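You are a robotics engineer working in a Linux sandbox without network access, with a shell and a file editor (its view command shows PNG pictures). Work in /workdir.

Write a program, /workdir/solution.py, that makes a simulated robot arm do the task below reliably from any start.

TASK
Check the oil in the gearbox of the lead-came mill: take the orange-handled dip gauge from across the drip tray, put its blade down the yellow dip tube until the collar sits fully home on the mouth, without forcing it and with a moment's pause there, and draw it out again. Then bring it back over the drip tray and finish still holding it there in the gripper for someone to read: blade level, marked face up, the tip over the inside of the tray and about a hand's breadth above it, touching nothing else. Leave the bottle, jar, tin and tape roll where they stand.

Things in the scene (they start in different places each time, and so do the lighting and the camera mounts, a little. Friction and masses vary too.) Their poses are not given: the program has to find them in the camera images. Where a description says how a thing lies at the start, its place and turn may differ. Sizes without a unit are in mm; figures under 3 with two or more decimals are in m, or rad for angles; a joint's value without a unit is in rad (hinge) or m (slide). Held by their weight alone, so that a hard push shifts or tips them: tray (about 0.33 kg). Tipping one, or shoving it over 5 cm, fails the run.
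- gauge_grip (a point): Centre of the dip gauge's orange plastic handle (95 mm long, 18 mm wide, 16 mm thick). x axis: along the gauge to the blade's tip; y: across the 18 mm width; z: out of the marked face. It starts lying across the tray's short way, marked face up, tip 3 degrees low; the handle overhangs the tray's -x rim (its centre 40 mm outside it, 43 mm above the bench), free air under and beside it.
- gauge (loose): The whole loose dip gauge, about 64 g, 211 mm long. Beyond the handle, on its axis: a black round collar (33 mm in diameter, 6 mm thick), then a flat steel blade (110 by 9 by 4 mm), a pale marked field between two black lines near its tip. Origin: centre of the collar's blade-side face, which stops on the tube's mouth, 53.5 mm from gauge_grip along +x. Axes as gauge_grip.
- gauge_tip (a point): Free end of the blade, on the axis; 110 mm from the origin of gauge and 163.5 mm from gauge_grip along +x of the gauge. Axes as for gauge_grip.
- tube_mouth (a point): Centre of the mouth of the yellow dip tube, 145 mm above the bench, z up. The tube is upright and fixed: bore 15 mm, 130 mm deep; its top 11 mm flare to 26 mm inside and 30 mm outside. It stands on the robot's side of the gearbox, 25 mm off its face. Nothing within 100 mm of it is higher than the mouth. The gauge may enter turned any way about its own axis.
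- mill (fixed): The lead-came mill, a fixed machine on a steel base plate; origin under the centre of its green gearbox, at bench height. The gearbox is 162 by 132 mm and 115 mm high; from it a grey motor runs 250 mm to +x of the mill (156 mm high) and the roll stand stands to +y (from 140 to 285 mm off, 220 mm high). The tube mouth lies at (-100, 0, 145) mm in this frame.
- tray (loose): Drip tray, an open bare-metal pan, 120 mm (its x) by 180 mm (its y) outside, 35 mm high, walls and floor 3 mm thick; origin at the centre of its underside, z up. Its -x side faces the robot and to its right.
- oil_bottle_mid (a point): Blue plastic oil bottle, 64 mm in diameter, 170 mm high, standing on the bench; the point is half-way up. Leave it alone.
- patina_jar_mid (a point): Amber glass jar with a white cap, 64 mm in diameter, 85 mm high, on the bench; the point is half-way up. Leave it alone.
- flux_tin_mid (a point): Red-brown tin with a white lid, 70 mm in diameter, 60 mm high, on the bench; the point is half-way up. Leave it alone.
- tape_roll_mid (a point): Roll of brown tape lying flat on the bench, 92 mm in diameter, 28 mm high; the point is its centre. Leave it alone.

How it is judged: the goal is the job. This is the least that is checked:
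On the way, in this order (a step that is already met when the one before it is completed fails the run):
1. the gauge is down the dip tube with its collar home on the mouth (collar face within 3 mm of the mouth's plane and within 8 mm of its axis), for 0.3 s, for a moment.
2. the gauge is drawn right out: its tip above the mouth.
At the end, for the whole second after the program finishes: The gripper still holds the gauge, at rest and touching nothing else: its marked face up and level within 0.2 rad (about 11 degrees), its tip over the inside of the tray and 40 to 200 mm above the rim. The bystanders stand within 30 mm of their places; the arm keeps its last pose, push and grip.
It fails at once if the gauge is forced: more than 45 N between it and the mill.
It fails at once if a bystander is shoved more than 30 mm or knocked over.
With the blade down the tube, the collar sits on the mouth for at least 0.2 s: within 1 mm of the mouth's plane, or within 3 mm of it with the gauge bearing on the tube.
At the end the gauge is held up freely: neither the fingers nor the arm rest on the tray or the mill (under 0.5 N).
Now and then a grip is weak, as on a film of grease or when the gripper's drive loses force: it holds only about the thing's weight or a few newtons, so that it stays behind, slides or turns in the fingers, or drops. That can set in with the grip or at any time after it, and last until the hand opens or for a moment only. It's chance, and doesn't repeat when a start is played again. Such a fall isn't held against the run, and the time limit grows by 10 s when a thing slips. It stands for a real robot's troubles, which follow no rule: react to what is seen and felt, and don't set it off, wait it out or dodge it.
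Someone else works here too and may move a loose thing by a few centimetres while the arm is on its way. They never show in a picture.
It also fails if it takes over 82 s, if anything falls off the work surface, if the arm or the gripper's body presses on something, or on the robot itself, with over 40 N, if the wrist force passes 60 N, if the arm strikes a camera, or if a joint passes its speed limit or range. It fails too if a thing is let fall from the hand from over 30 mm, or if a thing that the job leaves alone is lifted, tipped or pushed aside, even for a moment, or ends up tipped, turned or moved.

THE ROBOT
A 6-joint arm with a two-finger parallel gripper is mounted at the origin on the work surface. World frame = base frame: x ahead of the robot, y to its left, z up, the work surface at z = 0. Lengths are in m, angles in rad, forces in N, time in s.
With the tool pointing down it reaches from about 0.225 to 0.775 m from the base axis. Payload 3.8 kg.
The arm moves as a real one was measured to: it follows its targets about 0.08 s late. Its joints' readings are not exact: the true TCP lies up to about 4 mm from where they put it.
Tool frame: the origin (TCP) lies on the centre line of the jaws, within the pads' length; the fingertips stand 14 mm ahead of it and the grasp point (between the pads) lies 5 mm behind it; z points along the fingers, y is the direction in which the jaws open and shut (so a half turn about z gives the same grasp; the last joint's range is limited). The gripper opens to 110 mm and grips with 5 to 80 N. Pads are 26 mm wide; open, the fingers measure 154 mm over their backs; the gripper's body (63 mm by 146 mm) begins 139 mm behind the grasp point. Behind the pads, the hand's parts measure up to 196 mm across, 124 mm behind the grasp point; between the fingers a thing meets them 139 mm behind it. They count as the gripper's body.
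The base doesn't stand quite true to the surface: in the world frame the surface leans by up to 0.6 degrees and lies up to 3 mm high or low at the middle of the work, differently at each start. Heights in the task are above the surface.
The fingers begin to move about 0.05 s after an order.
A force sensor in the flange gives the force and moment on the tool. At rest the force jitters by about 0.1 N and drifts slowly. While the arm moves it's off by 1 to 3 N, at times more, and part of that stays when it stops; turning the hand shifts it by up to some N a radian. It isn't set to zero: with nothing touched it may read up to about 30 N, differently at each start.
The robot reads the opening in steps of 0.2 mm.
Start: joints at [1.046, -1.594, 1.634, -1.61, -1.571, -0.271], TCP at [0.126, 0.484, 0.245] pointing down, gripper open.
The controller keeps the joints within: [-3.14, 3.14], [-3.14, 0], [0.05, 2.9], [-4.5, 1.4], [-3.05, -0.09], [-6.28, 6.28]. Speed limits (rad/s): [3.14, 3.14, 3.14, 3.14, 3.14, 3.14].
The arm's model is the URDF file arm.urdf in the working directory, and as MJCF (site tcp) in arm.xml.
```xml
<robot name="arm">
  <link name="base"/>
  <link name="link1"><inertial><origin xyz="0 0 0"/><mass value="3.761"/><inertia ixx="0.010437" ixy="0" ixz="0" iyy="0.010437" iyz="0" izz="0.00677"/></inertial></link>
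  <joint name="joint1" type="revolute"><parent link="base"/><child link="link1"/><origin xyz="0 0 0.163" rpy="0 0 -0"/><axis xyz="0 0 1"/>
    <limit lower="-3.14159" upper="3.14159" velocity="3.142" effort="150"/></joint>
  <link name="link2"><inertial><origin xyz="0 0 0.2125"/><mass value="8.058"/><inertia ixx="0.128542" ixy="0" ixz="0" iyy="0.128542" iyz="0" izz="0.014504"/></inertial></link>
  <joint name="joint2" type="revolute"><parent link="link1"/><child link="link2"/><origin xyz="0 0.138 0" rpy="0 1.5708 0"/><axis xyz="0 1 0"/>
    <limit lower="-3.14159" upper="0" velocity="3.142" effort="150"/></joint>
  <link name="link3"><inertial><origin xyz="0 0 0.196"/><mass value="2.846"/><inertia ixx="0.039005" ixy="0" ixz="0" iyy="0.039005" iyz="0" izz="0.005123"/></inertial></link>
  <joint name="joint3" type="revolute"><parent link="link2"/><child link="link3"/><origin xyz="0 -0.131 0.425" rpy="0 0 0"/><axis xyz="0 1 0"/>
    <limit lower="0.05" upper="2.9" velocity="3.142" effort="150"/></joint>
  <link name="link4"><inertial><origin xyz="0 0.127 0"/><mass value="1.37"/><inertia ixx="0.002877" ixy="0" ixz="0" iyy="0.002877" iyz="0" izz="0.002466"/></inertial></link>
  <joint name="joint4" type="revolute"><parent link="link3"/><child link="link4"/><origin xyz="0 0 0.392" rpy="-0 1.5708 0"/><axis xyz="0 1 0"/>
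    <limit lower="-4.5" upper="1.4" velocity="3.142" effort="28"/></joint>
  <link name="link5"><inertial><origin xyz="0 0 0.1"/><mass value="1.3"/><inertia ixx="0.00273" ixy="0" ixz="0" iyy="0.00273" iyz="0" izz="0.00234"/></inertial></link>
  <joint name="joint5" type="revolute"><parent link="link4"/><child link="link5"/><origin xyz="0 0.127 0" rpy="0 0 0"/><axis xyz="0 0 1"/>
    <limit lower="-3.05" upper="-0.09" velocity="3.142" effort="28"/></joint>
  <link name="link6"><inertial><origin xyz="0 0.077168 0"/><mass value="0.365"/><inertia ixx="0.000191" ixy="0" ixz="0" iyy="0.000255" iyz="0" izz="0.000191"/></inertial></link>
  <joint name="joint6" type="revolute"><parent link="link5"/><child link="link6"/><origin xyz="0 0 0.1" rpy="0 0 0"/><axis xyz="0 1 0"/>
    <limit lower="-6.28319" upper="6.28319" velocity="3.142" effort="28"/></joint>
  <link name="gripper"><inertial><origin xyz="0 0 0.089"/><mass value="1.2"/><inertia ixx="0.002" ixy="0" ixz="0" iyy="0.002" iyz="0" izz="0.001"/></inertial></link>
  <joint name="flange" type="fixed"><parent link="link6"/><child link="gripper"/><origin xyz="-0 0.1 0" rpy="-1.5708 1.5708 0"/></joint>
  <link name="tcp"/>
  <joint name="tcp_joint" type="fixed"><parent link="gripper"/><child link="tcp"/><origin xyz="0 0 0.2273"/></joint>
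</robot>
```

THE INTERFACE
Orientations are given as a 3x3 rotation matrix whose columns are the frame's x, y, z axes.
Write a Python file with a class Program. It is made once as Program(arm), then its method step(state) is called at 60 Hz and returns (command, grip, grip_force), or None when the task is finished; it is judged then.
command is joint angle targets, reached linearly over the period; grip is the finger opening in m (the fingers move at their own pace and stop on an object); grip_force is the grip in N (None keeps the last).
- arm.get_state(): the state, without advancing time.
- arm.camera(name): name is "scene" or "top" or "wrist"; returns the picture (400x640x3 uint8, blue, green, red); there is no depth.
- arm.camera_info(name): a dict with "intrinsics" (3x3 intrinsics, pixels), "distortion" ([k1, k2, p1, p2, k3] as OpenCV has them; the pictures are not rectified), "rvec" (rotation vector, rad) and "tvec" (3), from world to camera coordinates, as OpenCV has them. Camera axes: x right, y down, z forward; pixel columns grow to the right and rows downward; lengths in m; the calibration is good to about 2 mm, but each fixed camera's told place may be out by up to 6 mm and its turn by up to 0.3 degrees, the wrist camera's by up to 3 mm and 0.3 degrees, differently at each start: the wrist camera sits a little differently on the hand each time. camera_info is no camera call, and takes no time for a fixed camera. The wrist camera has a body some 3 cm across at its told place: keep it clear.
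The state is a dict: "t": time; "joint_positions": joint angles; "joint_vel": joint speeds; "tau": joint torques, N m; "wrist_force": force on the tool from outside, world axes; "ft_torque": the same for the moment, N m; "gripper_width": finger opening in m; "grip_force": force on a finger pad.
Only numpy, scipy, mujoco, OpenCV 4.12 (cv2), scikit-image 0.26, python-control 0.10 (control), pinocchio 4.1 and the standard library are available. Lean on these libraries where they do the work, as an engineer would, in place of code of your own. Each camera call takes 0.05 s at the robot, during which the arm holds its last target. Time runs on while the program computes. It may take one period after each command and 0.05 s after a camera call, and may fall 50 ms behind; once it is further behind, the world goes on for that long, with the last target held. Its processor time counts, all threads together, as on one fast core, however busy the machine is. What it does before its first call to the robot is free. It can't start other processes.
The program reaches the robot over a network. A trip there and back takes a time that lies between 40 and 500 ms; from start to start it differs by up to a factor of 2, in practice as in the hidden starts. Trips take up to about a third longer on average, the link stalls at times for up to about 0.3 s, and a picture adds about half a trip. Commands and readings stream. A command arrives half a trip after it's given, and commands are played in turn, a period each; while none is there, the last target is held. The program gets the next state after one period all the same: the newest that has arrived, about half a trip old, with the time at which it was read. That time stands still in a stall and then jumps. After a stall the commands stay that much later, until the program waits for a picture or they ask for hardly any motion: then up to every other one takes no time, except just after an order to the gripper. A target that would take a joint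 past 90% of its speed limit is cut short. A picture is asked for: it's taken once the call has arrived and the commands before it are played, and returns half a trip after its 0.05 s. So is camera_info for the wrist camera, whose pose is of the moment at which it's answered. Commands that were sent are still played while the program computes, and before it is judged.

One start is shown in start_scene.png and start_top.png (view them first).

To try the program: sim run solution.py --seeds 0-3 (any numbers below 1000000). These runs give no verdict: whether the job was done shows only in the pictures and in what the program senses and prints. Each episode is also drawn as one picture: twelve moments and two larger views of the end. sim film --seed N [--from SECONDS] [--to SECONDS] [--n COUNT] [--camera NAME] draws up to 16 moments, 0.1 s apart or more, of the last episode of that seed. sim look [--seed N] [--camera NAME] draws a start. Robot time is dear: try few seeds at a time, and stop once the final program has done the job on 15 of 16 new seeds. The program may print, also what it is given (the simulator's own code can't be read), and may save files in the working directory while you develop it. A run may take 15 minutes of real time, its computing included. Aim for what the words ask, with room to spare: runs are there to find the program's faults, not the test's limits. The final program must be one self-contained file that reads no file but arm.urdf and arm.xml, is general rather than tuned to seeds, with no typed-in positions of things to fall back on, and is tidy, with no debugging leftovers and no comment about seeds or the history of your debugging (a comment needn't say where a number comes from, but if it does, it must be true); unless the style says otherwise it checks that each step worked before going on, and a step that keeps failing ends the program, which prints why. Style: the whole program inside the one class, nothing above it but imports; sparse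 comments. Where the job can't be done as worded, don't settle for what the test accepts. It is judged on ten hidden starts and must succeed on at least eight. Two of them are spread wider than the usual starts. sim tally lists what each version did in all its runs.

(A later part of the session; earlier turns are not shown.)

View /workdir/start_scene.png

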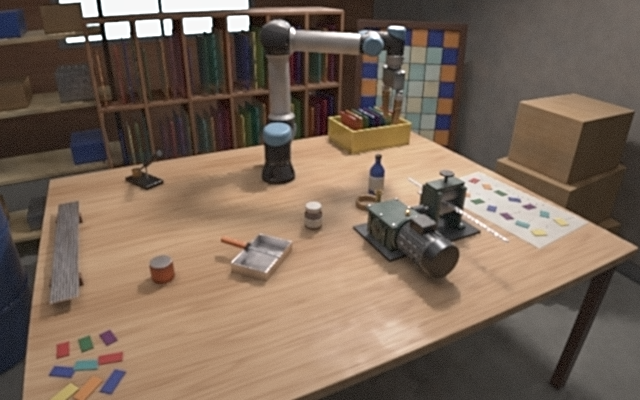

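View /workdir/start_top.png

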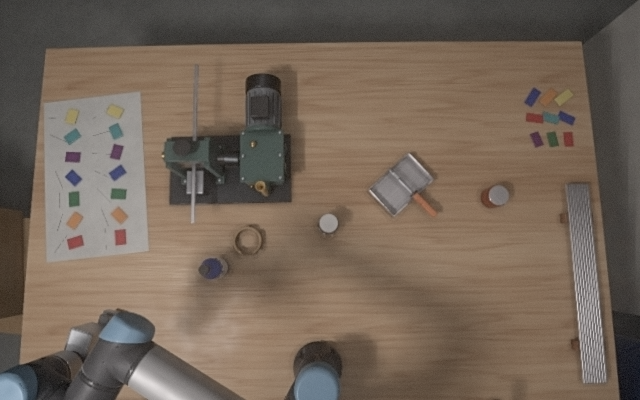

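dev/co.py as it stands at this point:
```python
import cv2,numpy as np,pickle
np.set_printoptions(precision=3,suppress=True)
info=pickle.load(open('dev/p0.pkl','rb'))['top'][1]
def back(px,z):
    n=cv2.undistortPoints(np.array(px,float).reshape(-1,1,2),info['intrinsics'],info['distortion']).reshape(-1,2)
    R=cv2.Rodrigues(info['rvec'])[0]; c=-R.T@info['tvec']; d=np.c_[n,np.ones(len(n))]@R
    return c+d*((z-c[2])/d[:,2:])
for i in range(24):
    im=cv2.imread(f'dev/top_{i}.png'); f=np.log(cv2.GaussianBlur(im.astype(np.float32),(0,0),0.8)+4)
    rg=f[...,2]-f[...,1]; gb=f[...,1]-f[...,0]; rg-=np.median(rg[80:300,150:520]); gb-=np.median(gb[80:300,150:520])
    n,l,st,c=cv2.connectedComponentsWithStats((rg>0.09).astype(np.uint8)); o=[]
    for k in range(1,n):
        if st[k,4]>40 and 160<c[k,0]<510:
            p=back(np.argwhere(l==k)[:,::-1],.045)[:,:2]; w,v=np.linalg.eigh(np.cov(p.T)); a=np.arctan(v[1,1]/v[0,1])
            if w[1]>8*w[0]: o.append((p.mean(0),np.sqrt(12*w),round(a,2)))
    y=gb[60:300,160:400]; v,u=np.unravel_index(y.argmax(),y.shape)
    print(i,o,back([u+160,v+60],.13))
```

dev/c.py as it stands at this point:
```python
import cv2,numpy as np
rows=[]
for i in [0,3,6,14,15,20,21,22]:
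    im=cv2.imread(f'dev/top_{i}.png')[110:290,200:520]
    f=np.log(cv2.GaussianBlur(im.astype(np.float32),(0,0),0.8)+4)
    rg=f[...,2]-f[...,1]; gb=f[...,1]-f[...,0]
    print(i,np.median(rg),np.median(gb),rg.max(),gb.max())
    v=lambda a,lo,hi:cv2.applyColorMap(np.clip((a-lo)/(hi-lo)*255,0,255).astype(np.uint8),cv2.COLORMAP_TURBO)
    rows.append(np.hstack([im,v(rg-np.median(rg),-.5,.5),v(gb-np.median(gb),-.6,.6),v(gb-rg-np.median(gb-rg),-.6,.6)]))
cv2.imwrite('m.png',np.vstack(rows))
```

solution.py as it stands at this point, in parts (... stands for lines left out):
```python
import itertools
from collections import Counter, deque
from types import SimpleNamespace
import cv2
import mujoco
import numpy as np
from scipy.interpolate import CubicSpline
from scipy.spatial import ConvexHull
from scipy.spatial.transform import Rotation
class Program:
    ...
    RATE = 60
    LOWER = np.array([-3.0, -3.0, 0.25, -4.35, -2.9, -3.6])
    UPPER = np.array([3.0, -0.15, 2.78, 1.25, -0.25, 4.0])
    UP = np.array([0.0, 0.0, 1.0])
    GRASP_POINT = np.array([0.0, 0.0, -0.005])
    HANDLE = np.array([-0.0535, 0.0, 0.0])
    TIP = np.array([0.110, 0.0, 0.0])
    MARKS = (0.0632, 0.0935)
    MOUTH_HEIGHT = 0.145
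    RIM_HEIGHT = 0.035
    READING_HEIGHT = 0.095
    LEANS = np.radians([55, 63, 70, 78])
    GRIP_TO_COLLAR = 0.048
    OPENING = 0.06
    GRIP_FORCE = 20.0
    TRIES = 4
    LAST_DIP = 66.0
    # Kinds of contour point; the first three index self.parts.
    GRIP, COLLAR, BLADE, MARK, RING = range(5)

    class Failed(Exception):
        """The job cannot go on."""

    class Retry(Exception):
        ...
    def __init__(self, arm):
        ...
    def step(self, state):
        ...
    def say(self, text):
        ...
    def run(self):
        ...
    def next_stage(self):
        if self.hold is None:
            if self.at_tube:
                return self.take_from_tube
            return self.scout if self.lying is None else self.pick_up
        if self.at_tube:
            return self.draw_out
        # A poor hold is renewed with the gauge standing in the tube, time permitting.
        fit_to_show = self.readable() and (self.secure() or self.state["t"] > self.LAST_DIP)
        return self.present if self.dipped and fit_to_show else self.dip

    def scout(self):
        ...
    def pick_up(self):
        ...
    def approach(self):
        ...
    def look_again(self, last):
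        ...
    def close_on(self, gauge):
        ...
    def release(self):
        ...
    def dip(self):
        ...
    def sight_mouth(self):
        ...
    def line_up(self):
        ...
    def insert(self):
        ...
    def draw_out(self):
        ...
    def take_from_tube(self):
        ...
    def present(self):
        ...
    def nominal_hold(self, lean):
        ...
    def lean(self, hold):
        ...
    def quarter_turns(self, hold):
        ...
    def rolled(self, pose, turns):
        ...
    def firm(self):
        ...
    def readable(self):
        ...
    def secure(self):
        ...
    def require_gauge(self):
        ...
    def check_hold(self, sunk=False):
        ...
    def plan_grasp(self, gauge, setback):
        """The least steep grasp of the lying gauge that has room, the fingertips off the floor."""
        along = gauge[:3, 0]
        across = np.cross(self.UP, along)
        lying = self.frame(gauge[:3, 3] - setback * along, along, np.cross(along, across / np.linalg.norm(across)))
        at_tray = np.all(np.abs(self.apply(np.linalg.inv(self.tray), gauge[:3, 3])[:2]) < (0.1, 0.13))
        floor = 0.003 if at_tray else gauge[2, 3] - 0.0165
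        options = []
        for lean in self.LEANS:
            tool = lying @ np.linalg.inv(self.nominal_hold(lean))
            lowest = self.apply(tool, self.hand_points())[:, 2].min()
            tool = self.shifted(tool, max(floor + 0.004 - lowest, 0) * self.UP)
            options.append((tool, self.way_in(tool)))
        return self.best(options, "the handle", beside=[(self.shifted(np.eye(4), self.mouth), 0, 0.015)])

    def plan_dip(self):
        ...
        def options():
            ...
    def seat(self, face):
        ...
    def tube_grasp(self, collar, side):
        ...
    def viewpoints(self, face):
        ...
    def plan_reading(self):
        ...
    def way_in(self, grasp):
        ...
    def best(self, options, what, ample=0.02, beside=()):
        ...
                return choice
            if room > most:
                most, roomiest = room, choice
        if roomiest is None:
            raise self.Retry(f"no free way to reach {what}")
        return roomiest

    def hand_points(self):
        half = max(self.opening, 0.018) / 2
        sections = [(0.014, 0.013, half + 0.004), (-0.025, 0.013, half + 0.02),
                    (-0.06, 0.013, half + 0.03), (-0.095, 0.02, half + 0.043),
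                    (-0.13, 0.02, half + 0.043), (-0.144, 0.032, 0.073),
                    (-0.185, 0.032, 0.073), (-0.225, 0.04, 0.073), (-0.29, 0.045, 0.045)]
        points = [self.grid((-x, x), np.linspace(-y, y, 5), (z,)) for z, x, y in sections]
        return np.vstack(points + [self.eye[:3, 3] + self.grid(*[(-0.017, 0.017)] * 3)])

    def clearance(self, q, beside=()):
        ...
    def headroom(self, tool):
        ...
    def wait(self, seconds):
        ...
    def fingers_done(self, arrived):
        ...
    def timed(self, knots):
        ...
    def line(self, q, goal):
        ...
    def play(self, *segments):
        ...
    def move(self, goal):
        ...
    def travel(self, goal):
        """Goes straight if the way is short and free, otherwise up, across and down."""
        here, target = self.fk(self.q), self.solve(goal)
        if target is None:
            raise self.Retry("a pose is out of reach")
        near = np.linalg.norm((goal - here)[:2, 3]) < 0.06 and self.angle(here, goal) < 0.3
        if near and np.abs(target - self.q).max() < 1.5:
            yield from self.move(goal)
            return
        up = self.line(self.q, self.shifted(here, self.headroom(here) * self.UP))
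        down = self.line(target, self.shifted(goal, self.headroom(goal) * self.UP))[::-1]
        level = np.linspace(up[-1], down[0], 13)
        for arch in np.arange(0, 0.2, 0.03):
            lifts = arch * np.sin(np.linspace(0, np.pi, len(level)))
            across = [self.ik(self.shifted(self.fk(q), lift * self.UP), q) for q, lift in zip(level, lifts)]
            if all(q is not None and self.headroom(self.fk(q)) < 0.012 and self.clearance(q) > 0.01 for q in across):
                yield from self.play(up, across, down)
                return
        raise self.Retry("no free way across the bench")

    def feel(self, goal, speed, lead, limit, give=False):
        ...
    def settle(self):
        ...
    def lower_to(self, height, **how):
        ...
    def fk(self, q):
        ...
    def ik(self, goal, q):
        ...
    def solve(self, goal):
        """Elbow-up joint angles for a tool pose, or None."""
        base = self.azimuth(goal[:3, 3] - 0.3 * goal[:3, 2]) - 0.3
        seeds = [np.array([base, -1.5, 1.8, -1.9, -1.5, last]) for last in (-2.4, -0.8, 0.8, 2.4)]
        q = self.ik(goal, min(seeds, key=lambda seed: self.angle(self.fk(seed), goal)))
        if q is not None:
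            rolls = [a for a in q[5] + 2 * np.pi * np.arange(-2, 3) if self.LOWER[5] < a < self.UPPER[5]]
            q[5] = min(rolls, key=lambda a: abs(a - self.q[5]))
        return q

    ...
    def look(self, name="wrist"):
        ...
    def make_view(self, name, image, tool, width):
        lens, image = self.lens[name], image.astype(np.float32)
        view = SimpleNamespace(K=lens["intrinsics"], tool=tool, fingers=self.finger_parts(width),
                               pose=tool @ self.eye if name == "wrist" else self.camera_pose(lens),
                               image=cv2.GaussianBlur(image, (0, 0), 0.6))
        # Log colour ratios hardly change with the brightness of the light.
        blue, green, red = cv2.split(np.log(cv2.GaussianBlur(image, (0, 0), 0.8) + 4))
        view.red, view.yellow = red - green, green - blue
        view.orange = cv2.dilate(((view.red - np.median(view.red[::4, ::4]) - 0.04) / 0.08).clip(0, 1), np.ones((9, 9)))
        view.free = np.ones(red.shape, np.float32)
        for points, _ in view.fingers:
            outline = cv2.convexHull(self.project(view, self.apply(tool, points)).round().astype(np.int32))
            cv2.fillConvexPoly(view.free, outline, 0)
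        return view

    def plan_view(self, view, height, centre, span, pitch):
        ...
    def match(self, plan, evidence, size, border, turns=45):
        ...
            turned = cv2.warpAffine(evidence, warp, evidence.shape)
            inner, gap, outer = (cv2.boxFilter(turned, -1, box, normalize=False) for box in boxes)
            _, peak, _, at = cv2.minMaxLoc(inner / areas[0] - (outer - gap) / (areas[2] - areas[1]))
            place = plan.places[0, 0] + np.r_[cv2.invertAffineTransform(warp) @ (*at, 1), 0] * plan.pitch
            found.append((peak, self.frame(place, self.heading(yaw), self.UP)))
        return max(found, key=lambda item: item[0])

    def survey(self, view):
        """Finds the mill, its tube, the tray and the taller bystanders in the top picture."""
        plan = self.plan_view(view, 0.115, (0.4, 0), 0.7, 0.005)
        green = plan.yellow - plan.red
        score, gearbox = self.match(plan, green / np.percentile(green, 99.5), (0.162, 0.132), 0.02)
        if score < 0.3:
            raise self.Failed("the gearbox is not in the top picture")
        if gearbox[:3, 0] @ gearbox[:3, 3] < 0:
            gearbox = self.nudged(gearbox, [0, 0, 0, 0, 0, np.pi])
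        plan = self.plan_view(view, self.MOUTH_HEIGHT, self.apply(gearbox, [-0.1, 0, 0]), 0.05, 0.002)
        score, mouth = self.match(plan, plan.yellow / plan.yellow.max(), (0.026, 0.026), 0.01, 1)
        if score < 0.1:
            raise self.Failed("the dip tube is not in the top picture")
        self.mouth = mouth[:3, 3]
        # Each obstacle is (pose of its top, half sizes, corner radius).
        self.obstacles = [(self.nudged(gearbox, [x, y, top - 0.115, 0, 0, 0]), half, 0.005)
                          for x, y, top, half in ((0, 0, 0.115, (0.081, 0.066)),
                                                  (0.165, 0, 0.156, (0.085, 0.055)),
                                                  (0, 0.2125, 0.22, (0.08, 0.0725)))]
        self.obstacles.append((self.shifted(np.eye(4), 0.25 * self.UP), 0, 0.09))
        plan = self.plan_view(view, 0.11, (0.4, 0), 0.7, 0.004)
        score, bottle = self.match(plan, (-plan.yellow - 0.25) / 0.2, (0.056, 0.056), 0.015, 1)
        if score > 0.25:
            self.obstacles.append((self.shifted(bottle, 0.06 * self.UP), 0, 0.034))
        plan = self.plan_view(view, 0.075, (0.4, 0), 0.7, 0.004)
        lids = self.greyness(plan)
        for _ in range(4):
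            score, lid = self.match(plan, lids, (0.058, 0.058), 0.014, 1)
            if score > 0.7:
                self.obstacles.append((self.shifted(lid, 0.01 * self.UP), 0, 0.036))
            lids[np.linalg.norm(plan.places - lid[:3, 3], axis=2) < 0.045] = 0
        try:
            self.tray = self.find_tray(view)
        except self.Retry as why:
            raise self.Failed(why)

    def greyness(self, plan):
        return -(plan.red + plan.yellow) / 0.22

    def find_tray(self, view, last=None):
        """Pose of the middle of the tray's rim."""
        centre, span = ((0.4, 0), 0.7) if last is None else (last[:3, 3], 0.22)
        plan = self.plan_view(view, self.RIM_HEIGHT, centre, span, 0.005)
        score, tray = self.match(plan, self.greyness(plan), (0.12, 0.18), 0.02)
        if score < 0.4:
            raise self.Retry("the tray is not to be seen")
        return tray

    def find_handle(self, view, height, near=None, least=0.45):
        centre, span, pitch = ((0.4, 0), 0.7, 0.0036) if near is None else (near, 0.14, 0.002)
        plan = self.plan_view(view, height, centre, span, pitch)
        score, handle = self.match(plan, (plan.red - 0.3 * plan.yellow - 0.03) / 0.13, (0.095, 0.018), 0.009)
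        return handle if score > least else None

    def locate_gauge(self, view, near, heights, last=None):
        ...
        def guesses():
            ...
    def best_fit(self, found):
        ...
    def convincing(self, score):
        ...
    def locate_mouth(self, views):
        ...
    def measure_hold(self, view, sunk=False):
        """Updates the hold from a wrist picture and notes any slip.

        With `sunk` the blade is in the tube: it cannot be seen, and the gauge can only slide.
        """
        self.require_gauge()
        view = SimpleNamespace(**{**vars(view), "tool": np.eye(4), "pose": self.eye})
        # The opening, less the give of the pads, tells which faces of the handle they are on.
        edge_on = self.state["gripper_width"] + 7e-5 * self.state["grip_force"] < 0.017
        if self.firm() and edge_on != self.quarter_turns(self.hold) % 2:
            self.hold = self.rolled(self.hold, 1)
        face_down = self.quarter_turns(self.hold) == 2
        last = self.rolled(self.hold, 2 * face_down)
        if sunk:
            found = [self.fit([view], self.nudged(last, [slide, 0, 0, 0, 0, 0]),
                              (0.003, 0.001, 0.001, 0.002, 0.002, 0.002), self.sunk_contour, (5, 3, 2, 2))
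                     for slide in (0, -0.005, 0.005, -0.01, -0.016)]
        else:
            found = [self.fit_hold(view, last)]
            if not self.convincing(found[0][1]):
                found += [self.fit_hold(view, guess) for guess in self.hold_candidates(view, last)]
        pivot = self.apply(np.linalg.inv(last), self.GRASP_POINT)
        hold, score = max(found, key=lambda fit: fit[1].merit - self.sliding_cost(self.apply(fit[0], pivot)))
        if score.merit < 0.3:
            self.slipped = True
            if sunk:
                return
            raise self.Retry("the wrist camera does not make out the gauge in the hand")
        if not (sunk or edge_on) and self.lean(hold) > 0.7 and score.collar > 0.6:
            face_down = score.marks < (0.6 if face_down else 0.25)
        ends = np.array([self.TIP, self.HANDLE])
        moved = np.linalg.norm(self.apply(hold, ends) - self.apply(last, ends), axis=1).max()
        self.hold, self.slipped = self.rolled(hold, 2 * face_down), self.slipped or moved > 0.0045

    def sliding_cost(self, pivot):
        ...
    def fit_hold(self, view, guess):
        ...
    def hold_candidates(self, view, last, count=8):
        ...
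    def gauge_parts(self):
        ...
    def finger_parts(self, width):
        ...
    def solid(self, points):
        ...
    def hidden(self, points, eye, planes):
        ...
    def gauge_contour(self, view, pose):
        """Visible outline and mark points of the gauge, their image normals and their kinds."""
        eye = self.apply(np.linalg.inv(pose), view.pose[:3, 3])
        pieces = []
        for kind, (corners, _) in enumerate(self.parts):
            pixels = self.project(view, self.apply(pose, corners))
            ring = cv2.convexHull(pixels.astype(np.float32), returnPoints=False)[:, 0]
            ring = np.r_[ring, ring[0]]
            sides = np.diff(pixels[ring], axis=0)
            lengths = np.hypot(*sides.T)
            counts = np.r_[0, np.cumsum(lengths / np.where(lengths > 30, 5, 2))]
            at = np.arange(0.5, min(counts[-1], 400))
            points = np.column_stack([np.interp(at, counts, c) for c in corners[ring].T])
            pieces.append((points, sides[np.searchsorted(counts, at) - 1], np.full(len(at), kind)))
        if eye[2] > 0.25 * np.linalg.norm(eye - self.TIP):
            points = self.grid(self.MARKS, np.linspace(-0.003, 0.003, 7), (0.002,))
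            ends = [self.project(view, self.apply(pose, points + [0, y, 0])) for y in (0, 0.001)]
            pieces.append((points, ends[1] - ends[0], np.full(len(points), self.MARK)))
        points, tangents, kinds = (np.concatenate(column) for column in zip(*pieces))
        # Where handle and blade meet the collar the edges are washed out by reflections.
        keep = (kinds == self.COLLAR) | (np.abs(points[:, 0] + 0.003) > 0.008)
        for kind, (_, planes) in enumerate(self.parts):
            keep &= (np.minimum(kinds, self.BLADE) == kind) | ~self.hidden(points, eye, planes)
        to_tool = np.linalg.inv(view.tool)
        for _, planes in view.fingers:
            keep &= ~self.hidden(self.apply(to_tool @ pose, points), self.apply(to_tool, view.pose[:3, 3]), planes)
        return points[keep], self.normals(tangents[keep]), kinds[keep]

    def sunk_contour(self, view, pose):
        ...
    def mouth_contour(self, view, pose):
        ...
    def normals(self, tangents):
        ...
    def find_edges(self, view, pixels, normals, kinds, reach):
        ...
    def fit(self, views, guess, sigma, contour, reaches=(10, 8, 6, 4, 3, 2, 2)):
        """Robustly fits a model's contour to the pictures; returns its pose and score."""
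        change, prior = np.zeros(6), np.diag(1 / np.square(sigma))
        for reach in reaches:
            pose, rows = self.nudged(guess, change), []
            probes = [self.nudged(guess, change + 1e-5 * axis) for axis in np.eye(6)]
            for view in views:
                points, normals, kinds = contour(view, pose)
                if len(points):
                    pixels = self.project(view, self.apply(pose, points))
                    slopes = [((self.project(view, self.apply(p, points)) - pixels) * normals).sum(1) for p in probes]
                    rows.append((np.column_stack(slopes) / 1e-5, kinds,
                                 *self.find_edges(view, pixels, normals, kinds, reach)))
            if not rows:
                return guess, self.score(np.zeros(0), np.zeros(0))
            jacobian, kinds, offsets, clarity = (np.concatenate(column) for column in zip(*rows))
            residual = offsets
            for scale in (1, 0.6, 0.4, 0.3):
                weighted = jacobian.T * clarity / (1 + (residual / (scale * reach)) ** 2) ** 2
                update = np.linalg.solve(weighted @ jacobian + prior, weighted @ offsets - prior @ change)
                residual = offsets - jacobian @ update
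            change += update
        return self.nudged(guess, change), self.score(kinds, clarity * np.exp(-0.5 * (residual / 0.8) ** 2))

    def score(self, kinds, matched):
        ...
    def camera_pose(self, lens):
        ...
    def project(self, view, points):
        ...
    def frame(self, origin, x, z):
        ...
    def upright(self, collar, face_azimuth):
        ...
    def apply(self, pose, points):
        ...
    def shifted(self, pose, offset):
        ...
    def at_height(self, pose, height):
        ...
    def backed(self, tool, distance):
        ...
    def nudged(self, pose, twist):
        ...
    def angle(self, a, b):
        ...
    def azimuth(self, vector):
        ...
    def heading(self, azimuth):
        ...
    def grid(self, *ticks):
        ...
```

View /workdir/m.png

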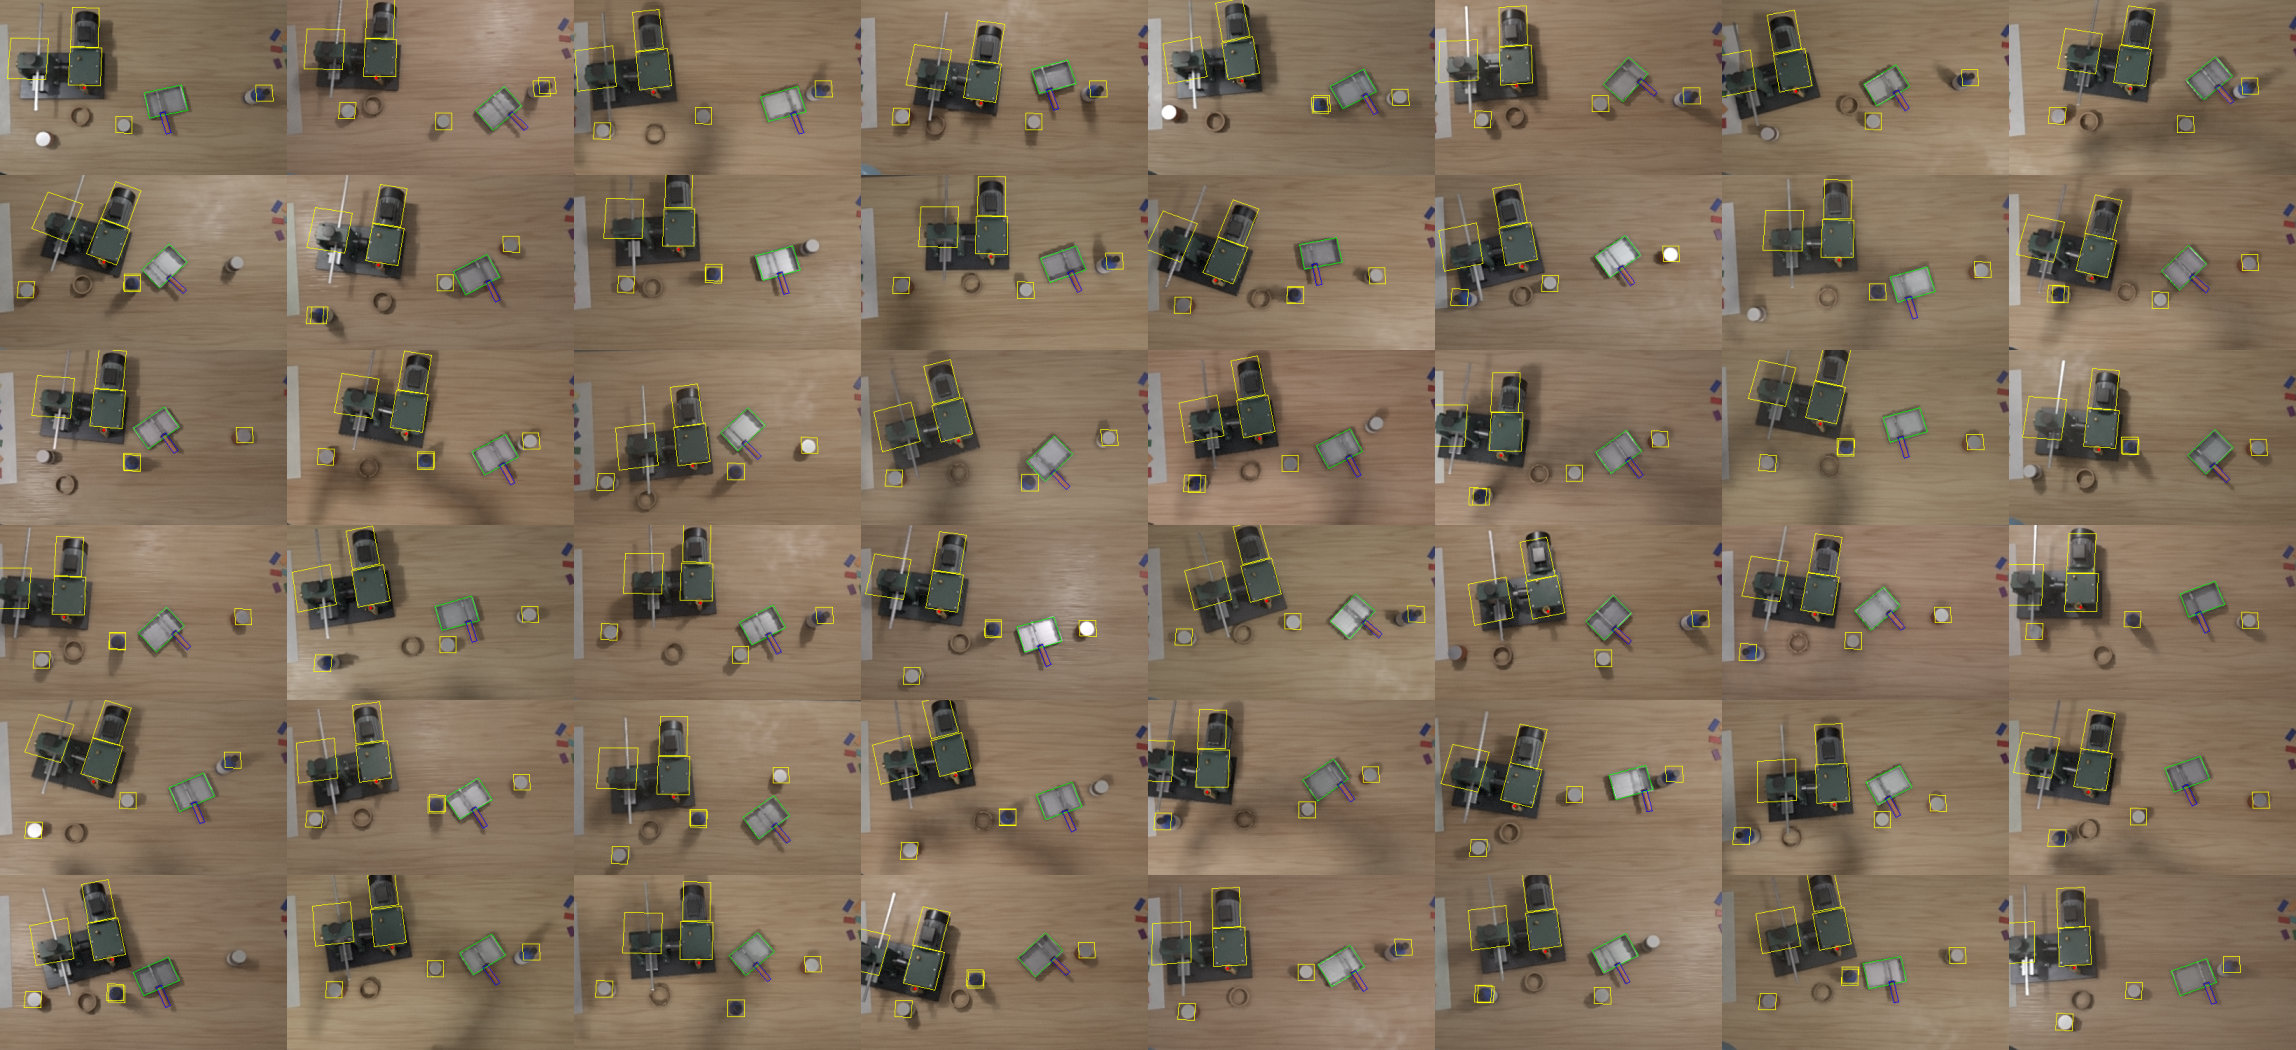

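```bash
cd /workdir; python - <<'E'
s=open('solution.py').read()
def rep(a,b):
    global s
    assert s.count(a)==1,(a,s.count(a)); s=s.replace(a,b)
def between(a,b,new):
    global s
    i=s.index(a); j=s.index(b,i); s=s[:i]+new+s[j:]
between("    def survey(","    def greyness(",'''    def survey(self, view):
        """Finds the tray, the mill with its tube and the taller bystanders in the top picture."""
        try:
            self.tray = self.find_tray(view)
        except self.Retry as why:
            raise self.Failed(why)
        plan = self.plan_view(view, 0.115, *self.WORK_AREA, 0.005)
        green = plan.yellow - plan.red
        score, gearbox = self.match(plan, green / np.percentile(green, 99.5), (0.162, 0.132), 0.02)
        if score < 0.3:
            raise self.Failed("the gearbox is not in the top picture")
        if gearbox[:3, 0] @ gearbox[:3, 3] < 0:
            gearbox = self.nudged(gearbox, [0, 0, 0, 0, 0, np.pi])
        plan = self.plan_view(view, self.MOUTH_HEIGHT, self.apply(gearbox, [-0.1, 0, 0]), 0.05, 0.002)
        score, mouth = self.match(plan, plan.yellow / plan.yellow.max(), (0.026, 0.026), 0.01, 1)
        if score < 0.1:
            raise self.Failed("the dip tube is not in the top picture")
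        self.mouth = mouth[:3, 3]
        # An obstacle is (pose of its top, half sizes, corner radius).
        motor = self.nudged(gearbox, [0.165, 0, 0.041, 0, 0, 0])
        roll_stand = self.nudged(gearbox, [0, 0.2125, 0.105, 0, 0, 0])
        self.obstacles = [(gearbox, (0.081, 0.066), 0.005), (motor, (0.085, 0.055), 0.005),
                          (roll_stand, (0.08, 0.0725), 0.005), (self.at_height(np.eye(4), 0.25), 0, 0.09),
                          *self.find_bystanders(view)]

    def find_bystanders(self, view):
        plan = self.plan_view(view, 0.11, *self.WORK_AREA, 0.004)
        score, bottle = self.match(plan, (-plan.yellow - 0.25) / 0.2, (0.056, 0.056), 0.015, 1)
        if score > 0.25:
            yield self.at_height(bottle, 0.17), 0, 0.034
        plan = self.plan_view(view, 0.075, *self.WORK_AREA, 0.004)
        lids = self.greyness(plan)
        for _ in range(4):
            score, lid = self.match(plan, lids, (0.058, 0.058), 0.014, 1)
            if score > 0.6 and np.linalg.norm((lid - self.tray)[:2, 3]) > 0.1:
                yield self.at_height(lid, 0.085), 0, 0.036
            lids[np.linalg.norm(plan.places - lid[:3, 3], axis=2) < 0.045] = 0

''')
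rep("((0.4, 0), 0.7) if last","self.WORK_AREA if last"); rep("((0.4, 0), 0.7, 0.0036)","(*self.WORK_AREA, 0.0036)")
rep("    MOUTH_HEIGHT =","    WORK_AREA = ((0.4, 0.0), 0.7)  # middle and half width of the area searched\n    MOUTH_HEIGHT =")
rep("    LAST_DIP = 66.0\n","    LAST_DIP = 66.0  # no time for another dip after this many seconds\n")
rep("Goes straight if the way is short and free, otherwise","Goes straight if the way is short, otherwise")
s=s.replace("seeds = [np","starts = [np").replace("min(seeds, key=lambda seed: self.angle(self.fk(seed), goal))","min(starts, key=lambda start: self.angle(self.fk(start), goal))")
rep("""        view.orange = cv2.dilate(((view.red - np.median(view.red[::4, ::4]) - 0.04) / 0.08).clip(0, 1), np.ones((9, 9)))
""","""        orange = (view.red - np.median(view.red[::4, ::4]) - 0.04) / 0.08
        view.orange = cv2.dilate(orange.clip(0, 1), np.ones((9, 9)))
""")
rep("""        lying = self.frame(gauge[:3, 3] - setback * along, along, np.cross(along, across / np.linalg.norm(across)))
""","""        upper_side = np.cross(along, across / np.linalg.norm(across))
        lying = self.frame(gauge[:3, 3] - setback * along, along, upper_side)
""")
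rep("""            if all(q is not None and self.headroom(self.fk(q)) < 0.012 and self.clearance(q) > 0.01 for q in across):""","""            if all(q is not None and self.headroom(self.fk(q)) < 0.012 and self.clearance(q) > 0.01
                   for q in across):""")
rep("""                    slopes = [((self.project(view, self.apply(p, points)) - pixels) * normals).sum(1) for p in probes]
""","""                    slopes = [((self.project(view, self.apply(probe, points)) - pixels) * normals).sum(1)
                              for probe in probes]
""")
rep("""        to_tool = np.linalg.inv(view.tool)
        for _, planes in view.fingers:
            keep &= ~self.hidden(self.apply(to_tool @ pose, points), self.apply(to_tool, view.pose[:3, 3]), planes)
""","""        to_tool = np.linalg.inv(view.tool) @ pose
        for _, planes in view.fingers:
            keep &= ~self.hidden(self.apply(to_tool, points), self.apply(to_tool, eye), planes)
""")
rep("""    def hand_points(self):
""",'''    def hand_points(self):
        """Points around the fingers, the gripper's body, the wrist and the camera, in the tool frame."""
''')
rep("""        if not (sunk or edge_on) and self.lean(hold) > 0.7 and""","""        if not (sunk or edge_on) and self.lean(hold) > np.radians(40) and""")
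rep("fit_to_show = ","good_enough = "); rep("and fit_to_show else","and good_enough else")
open('solution.py','w').write(s)
E
awk 'length>112{print FILENAME": "FNR": "length}' solution.py
cat > dev/t8.py <<'E'
import sys; sys.path.insert(0,'.')
from solution import *; import pickle
s=Program(None); p=pickle.load(open('dev/p0.pkl','rb')); s.lens={k:p[k][1] for k in p}
q0=np.array([1.0457,-1.5943,1.6338,-1.6103,-1.5708,-0.2713]); s.eye=np.linalg.inv(s.fk(q0))@s.camera_pose(s.lens['wrist']); R=[]
for i in range(72):
    s.q=q0.copy(); s.hold=None; s.opening=.06
    im=cv2.undistort(cv2.imread(f'dev/top_{i}.png'),s.lens['top']['intrinsics'],s.lens['top']['distortion'])
    v=s.make_view('top',im,s.fk(s.q),.11); s.survey(v); h=s.find_handle(v,.035)
    if h[0,0]<0: h=s.nudged(h,[0,0,0,0,0,np.pi])
    G=s.nudged(s.at_height(h,.043),[.0535,0,0,0,.04,0]); c=[]
    def go(g):
        c.append(min([s.clearance(s.q) for k,_ in enumerate(g) if k%6==0]))
    out=s.heading(s.azimuth(h[:3,3])); go(s.travel(s.frame(np.clip(h[:3,3]@out-.06,.28,.65)*out+.285*s.UP,-out,-s.UP)))
    T=s.plan_grasp(G,0); go(s.travel(s.backed(T,.065))); go(s.move(T)); s.hold=np.linalg.inv(T)@G; s.opening=0
    f=s.plan_dip(); l,r=s.viewpoints(f); go(s.travel(l)); go(s.move(r)); go(s.move(s.seat(f))); go(s.move(s.shifted(s.fk(s.q),.175*s.UP)))
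    T=s.plan_reading(); go(s.travel(s.shifted(T,.1*s.UP))); go(s.travel(T)); R.append(c)
    if min(c)<.03 or s.lean(s.hold)>1: print(i,np.round(np.array(c)*1e3),round(np.degrees(s.lean(s.hold))),len(s.obstacles))
print(np.round(np.min(R,0)*1e3))
E
OMP_NUM_THREADS=1 python dev/t8.py; sim run solution.py --seeds 100-103
```

```text
6 [ 83.  29.  27.  29. 155.  57.  56.  69.  34.] 55 8
9 [ 70.  26.  22.  25. 148.  47.  47. 129. 126.] 55 8
20 [ 53.  26.  15.  23. 141.  47.  47. 122.  53.] 55 8
27 [ 51.  41.  27.  38. 158.  56.  56.  58.  42.] 55 9
37 [100.  41.  25.  43. 141.  57.  56. 122.  69.] 55 7
47 [103.  39.  27.  42. 152.  47.  47. 126. 130.] 55 8
48 [ 83.  33.  21.  34. 146.  57.  56. 126. 116.] 55 7
49 [ 87.  37.  25.  25. 170.  58.  58. 106.  86.] 63 8
seed 100: ran (36.68 s, 0.51 s of it while the program computed)
  peaks (forces smoothed over 0.04 s; joint_speed as a share of its limit): {'wrist_N': 6.33, 'joint_speed': 0.65}
  printed:
     10.9 s  gauge picked up
     26.1 s  collar home
     30.0 s  gauge drawn out
     35.3 s  holding the gauge level, its tip 95 mm above the tray's rim
seed 101: ran (39.96 s, 0.94 s of it while the program computed)
  peaks (forces smoothed over 0.04 s; joint_speed as a share of its limit): {'wrist_N': 6.39, 'joint_speed': 0.65}
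  printed:
     10.2 s  gauge picked up
     26.2 s  collar home
     26.2 s  taking a fresh grip while the gauge stands in the tube
     33.6 s  gauge drawn out
     38.6 s  holding the gauge level, its tip 95 mm above the tray's rim
seed 102: ran (34.69 s, 0.73 s of it while the program computed)
  peaks (forces smoothed over 0.04 s; joint_speed as a share of its limit): {'wrist_N': 6.09, 'joint_speed': 0.65}
  printed:
     10.5 s  gauge picked up
     24.6 s  collar home
     28.4 s  gauge drawn out
     33.3 s  holding the gauge level, its tip 95 mm above the tray's rim
seed 103: ran (29.82 s, 0.91 s of it while the program computed)
  peaks (forces smoothed over 0.04 s; joint_speed as a share of its limit): {'wrist_N': 6.17, 'joint_speed': 0.65}
  printed:
      6.1 s  pick_up: no free way to reach the handle
     11.7 s  pick_up: no free way to reach the handle
     17.2 s  pick_up: no free way to reach the handle
     22.8 s  pick_up: no free way to reach the handle
     28.4 s  pick_up: no free way to reach the handle
     28.4 s  giving up: 'scout' has not worked in 5 tries
seed 100 drawn, picture: /workdir/pics/film_26_100.png
seed 101 drawn, picture: /workdir/pics/film_26_101.png
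seed 102 drawn, picture: /workdir/pics/film_26_102.png
seed 103 drawn, picture: /workdir/pics/film_26_103.png
4 run
Traceback (most recent call last):
  File "/workdir/dev/t8.py", line 14, in <module>
    T=s.plan_grasp(G,0); go(s.travel(s.backed(T,.065))); go(s.move(T)); s.hold=np.linalg.inv(T)@G; s.opening=0
  File "/workdir/solution.py", line 364, in plan_grasp
    return self.best(options, "the handle", beside=[(self.shifted(np.eye(4), self.mouth), 0, 0.015)])
           ~~~~~~~~~^^^^^^^^^^^^^^^^^^^^^^^^^^^^^^^^^^^^^^^^^^^^^^^^^^^^^^^^^^^^^^^^^^^^^^^^^^^^^^^^^
  File "/workdir/solution.py", line 423, in best
    raise self.Retry(f"no free way to reach {what}")
solution.Program.Retry: no free way to reach the handle
```

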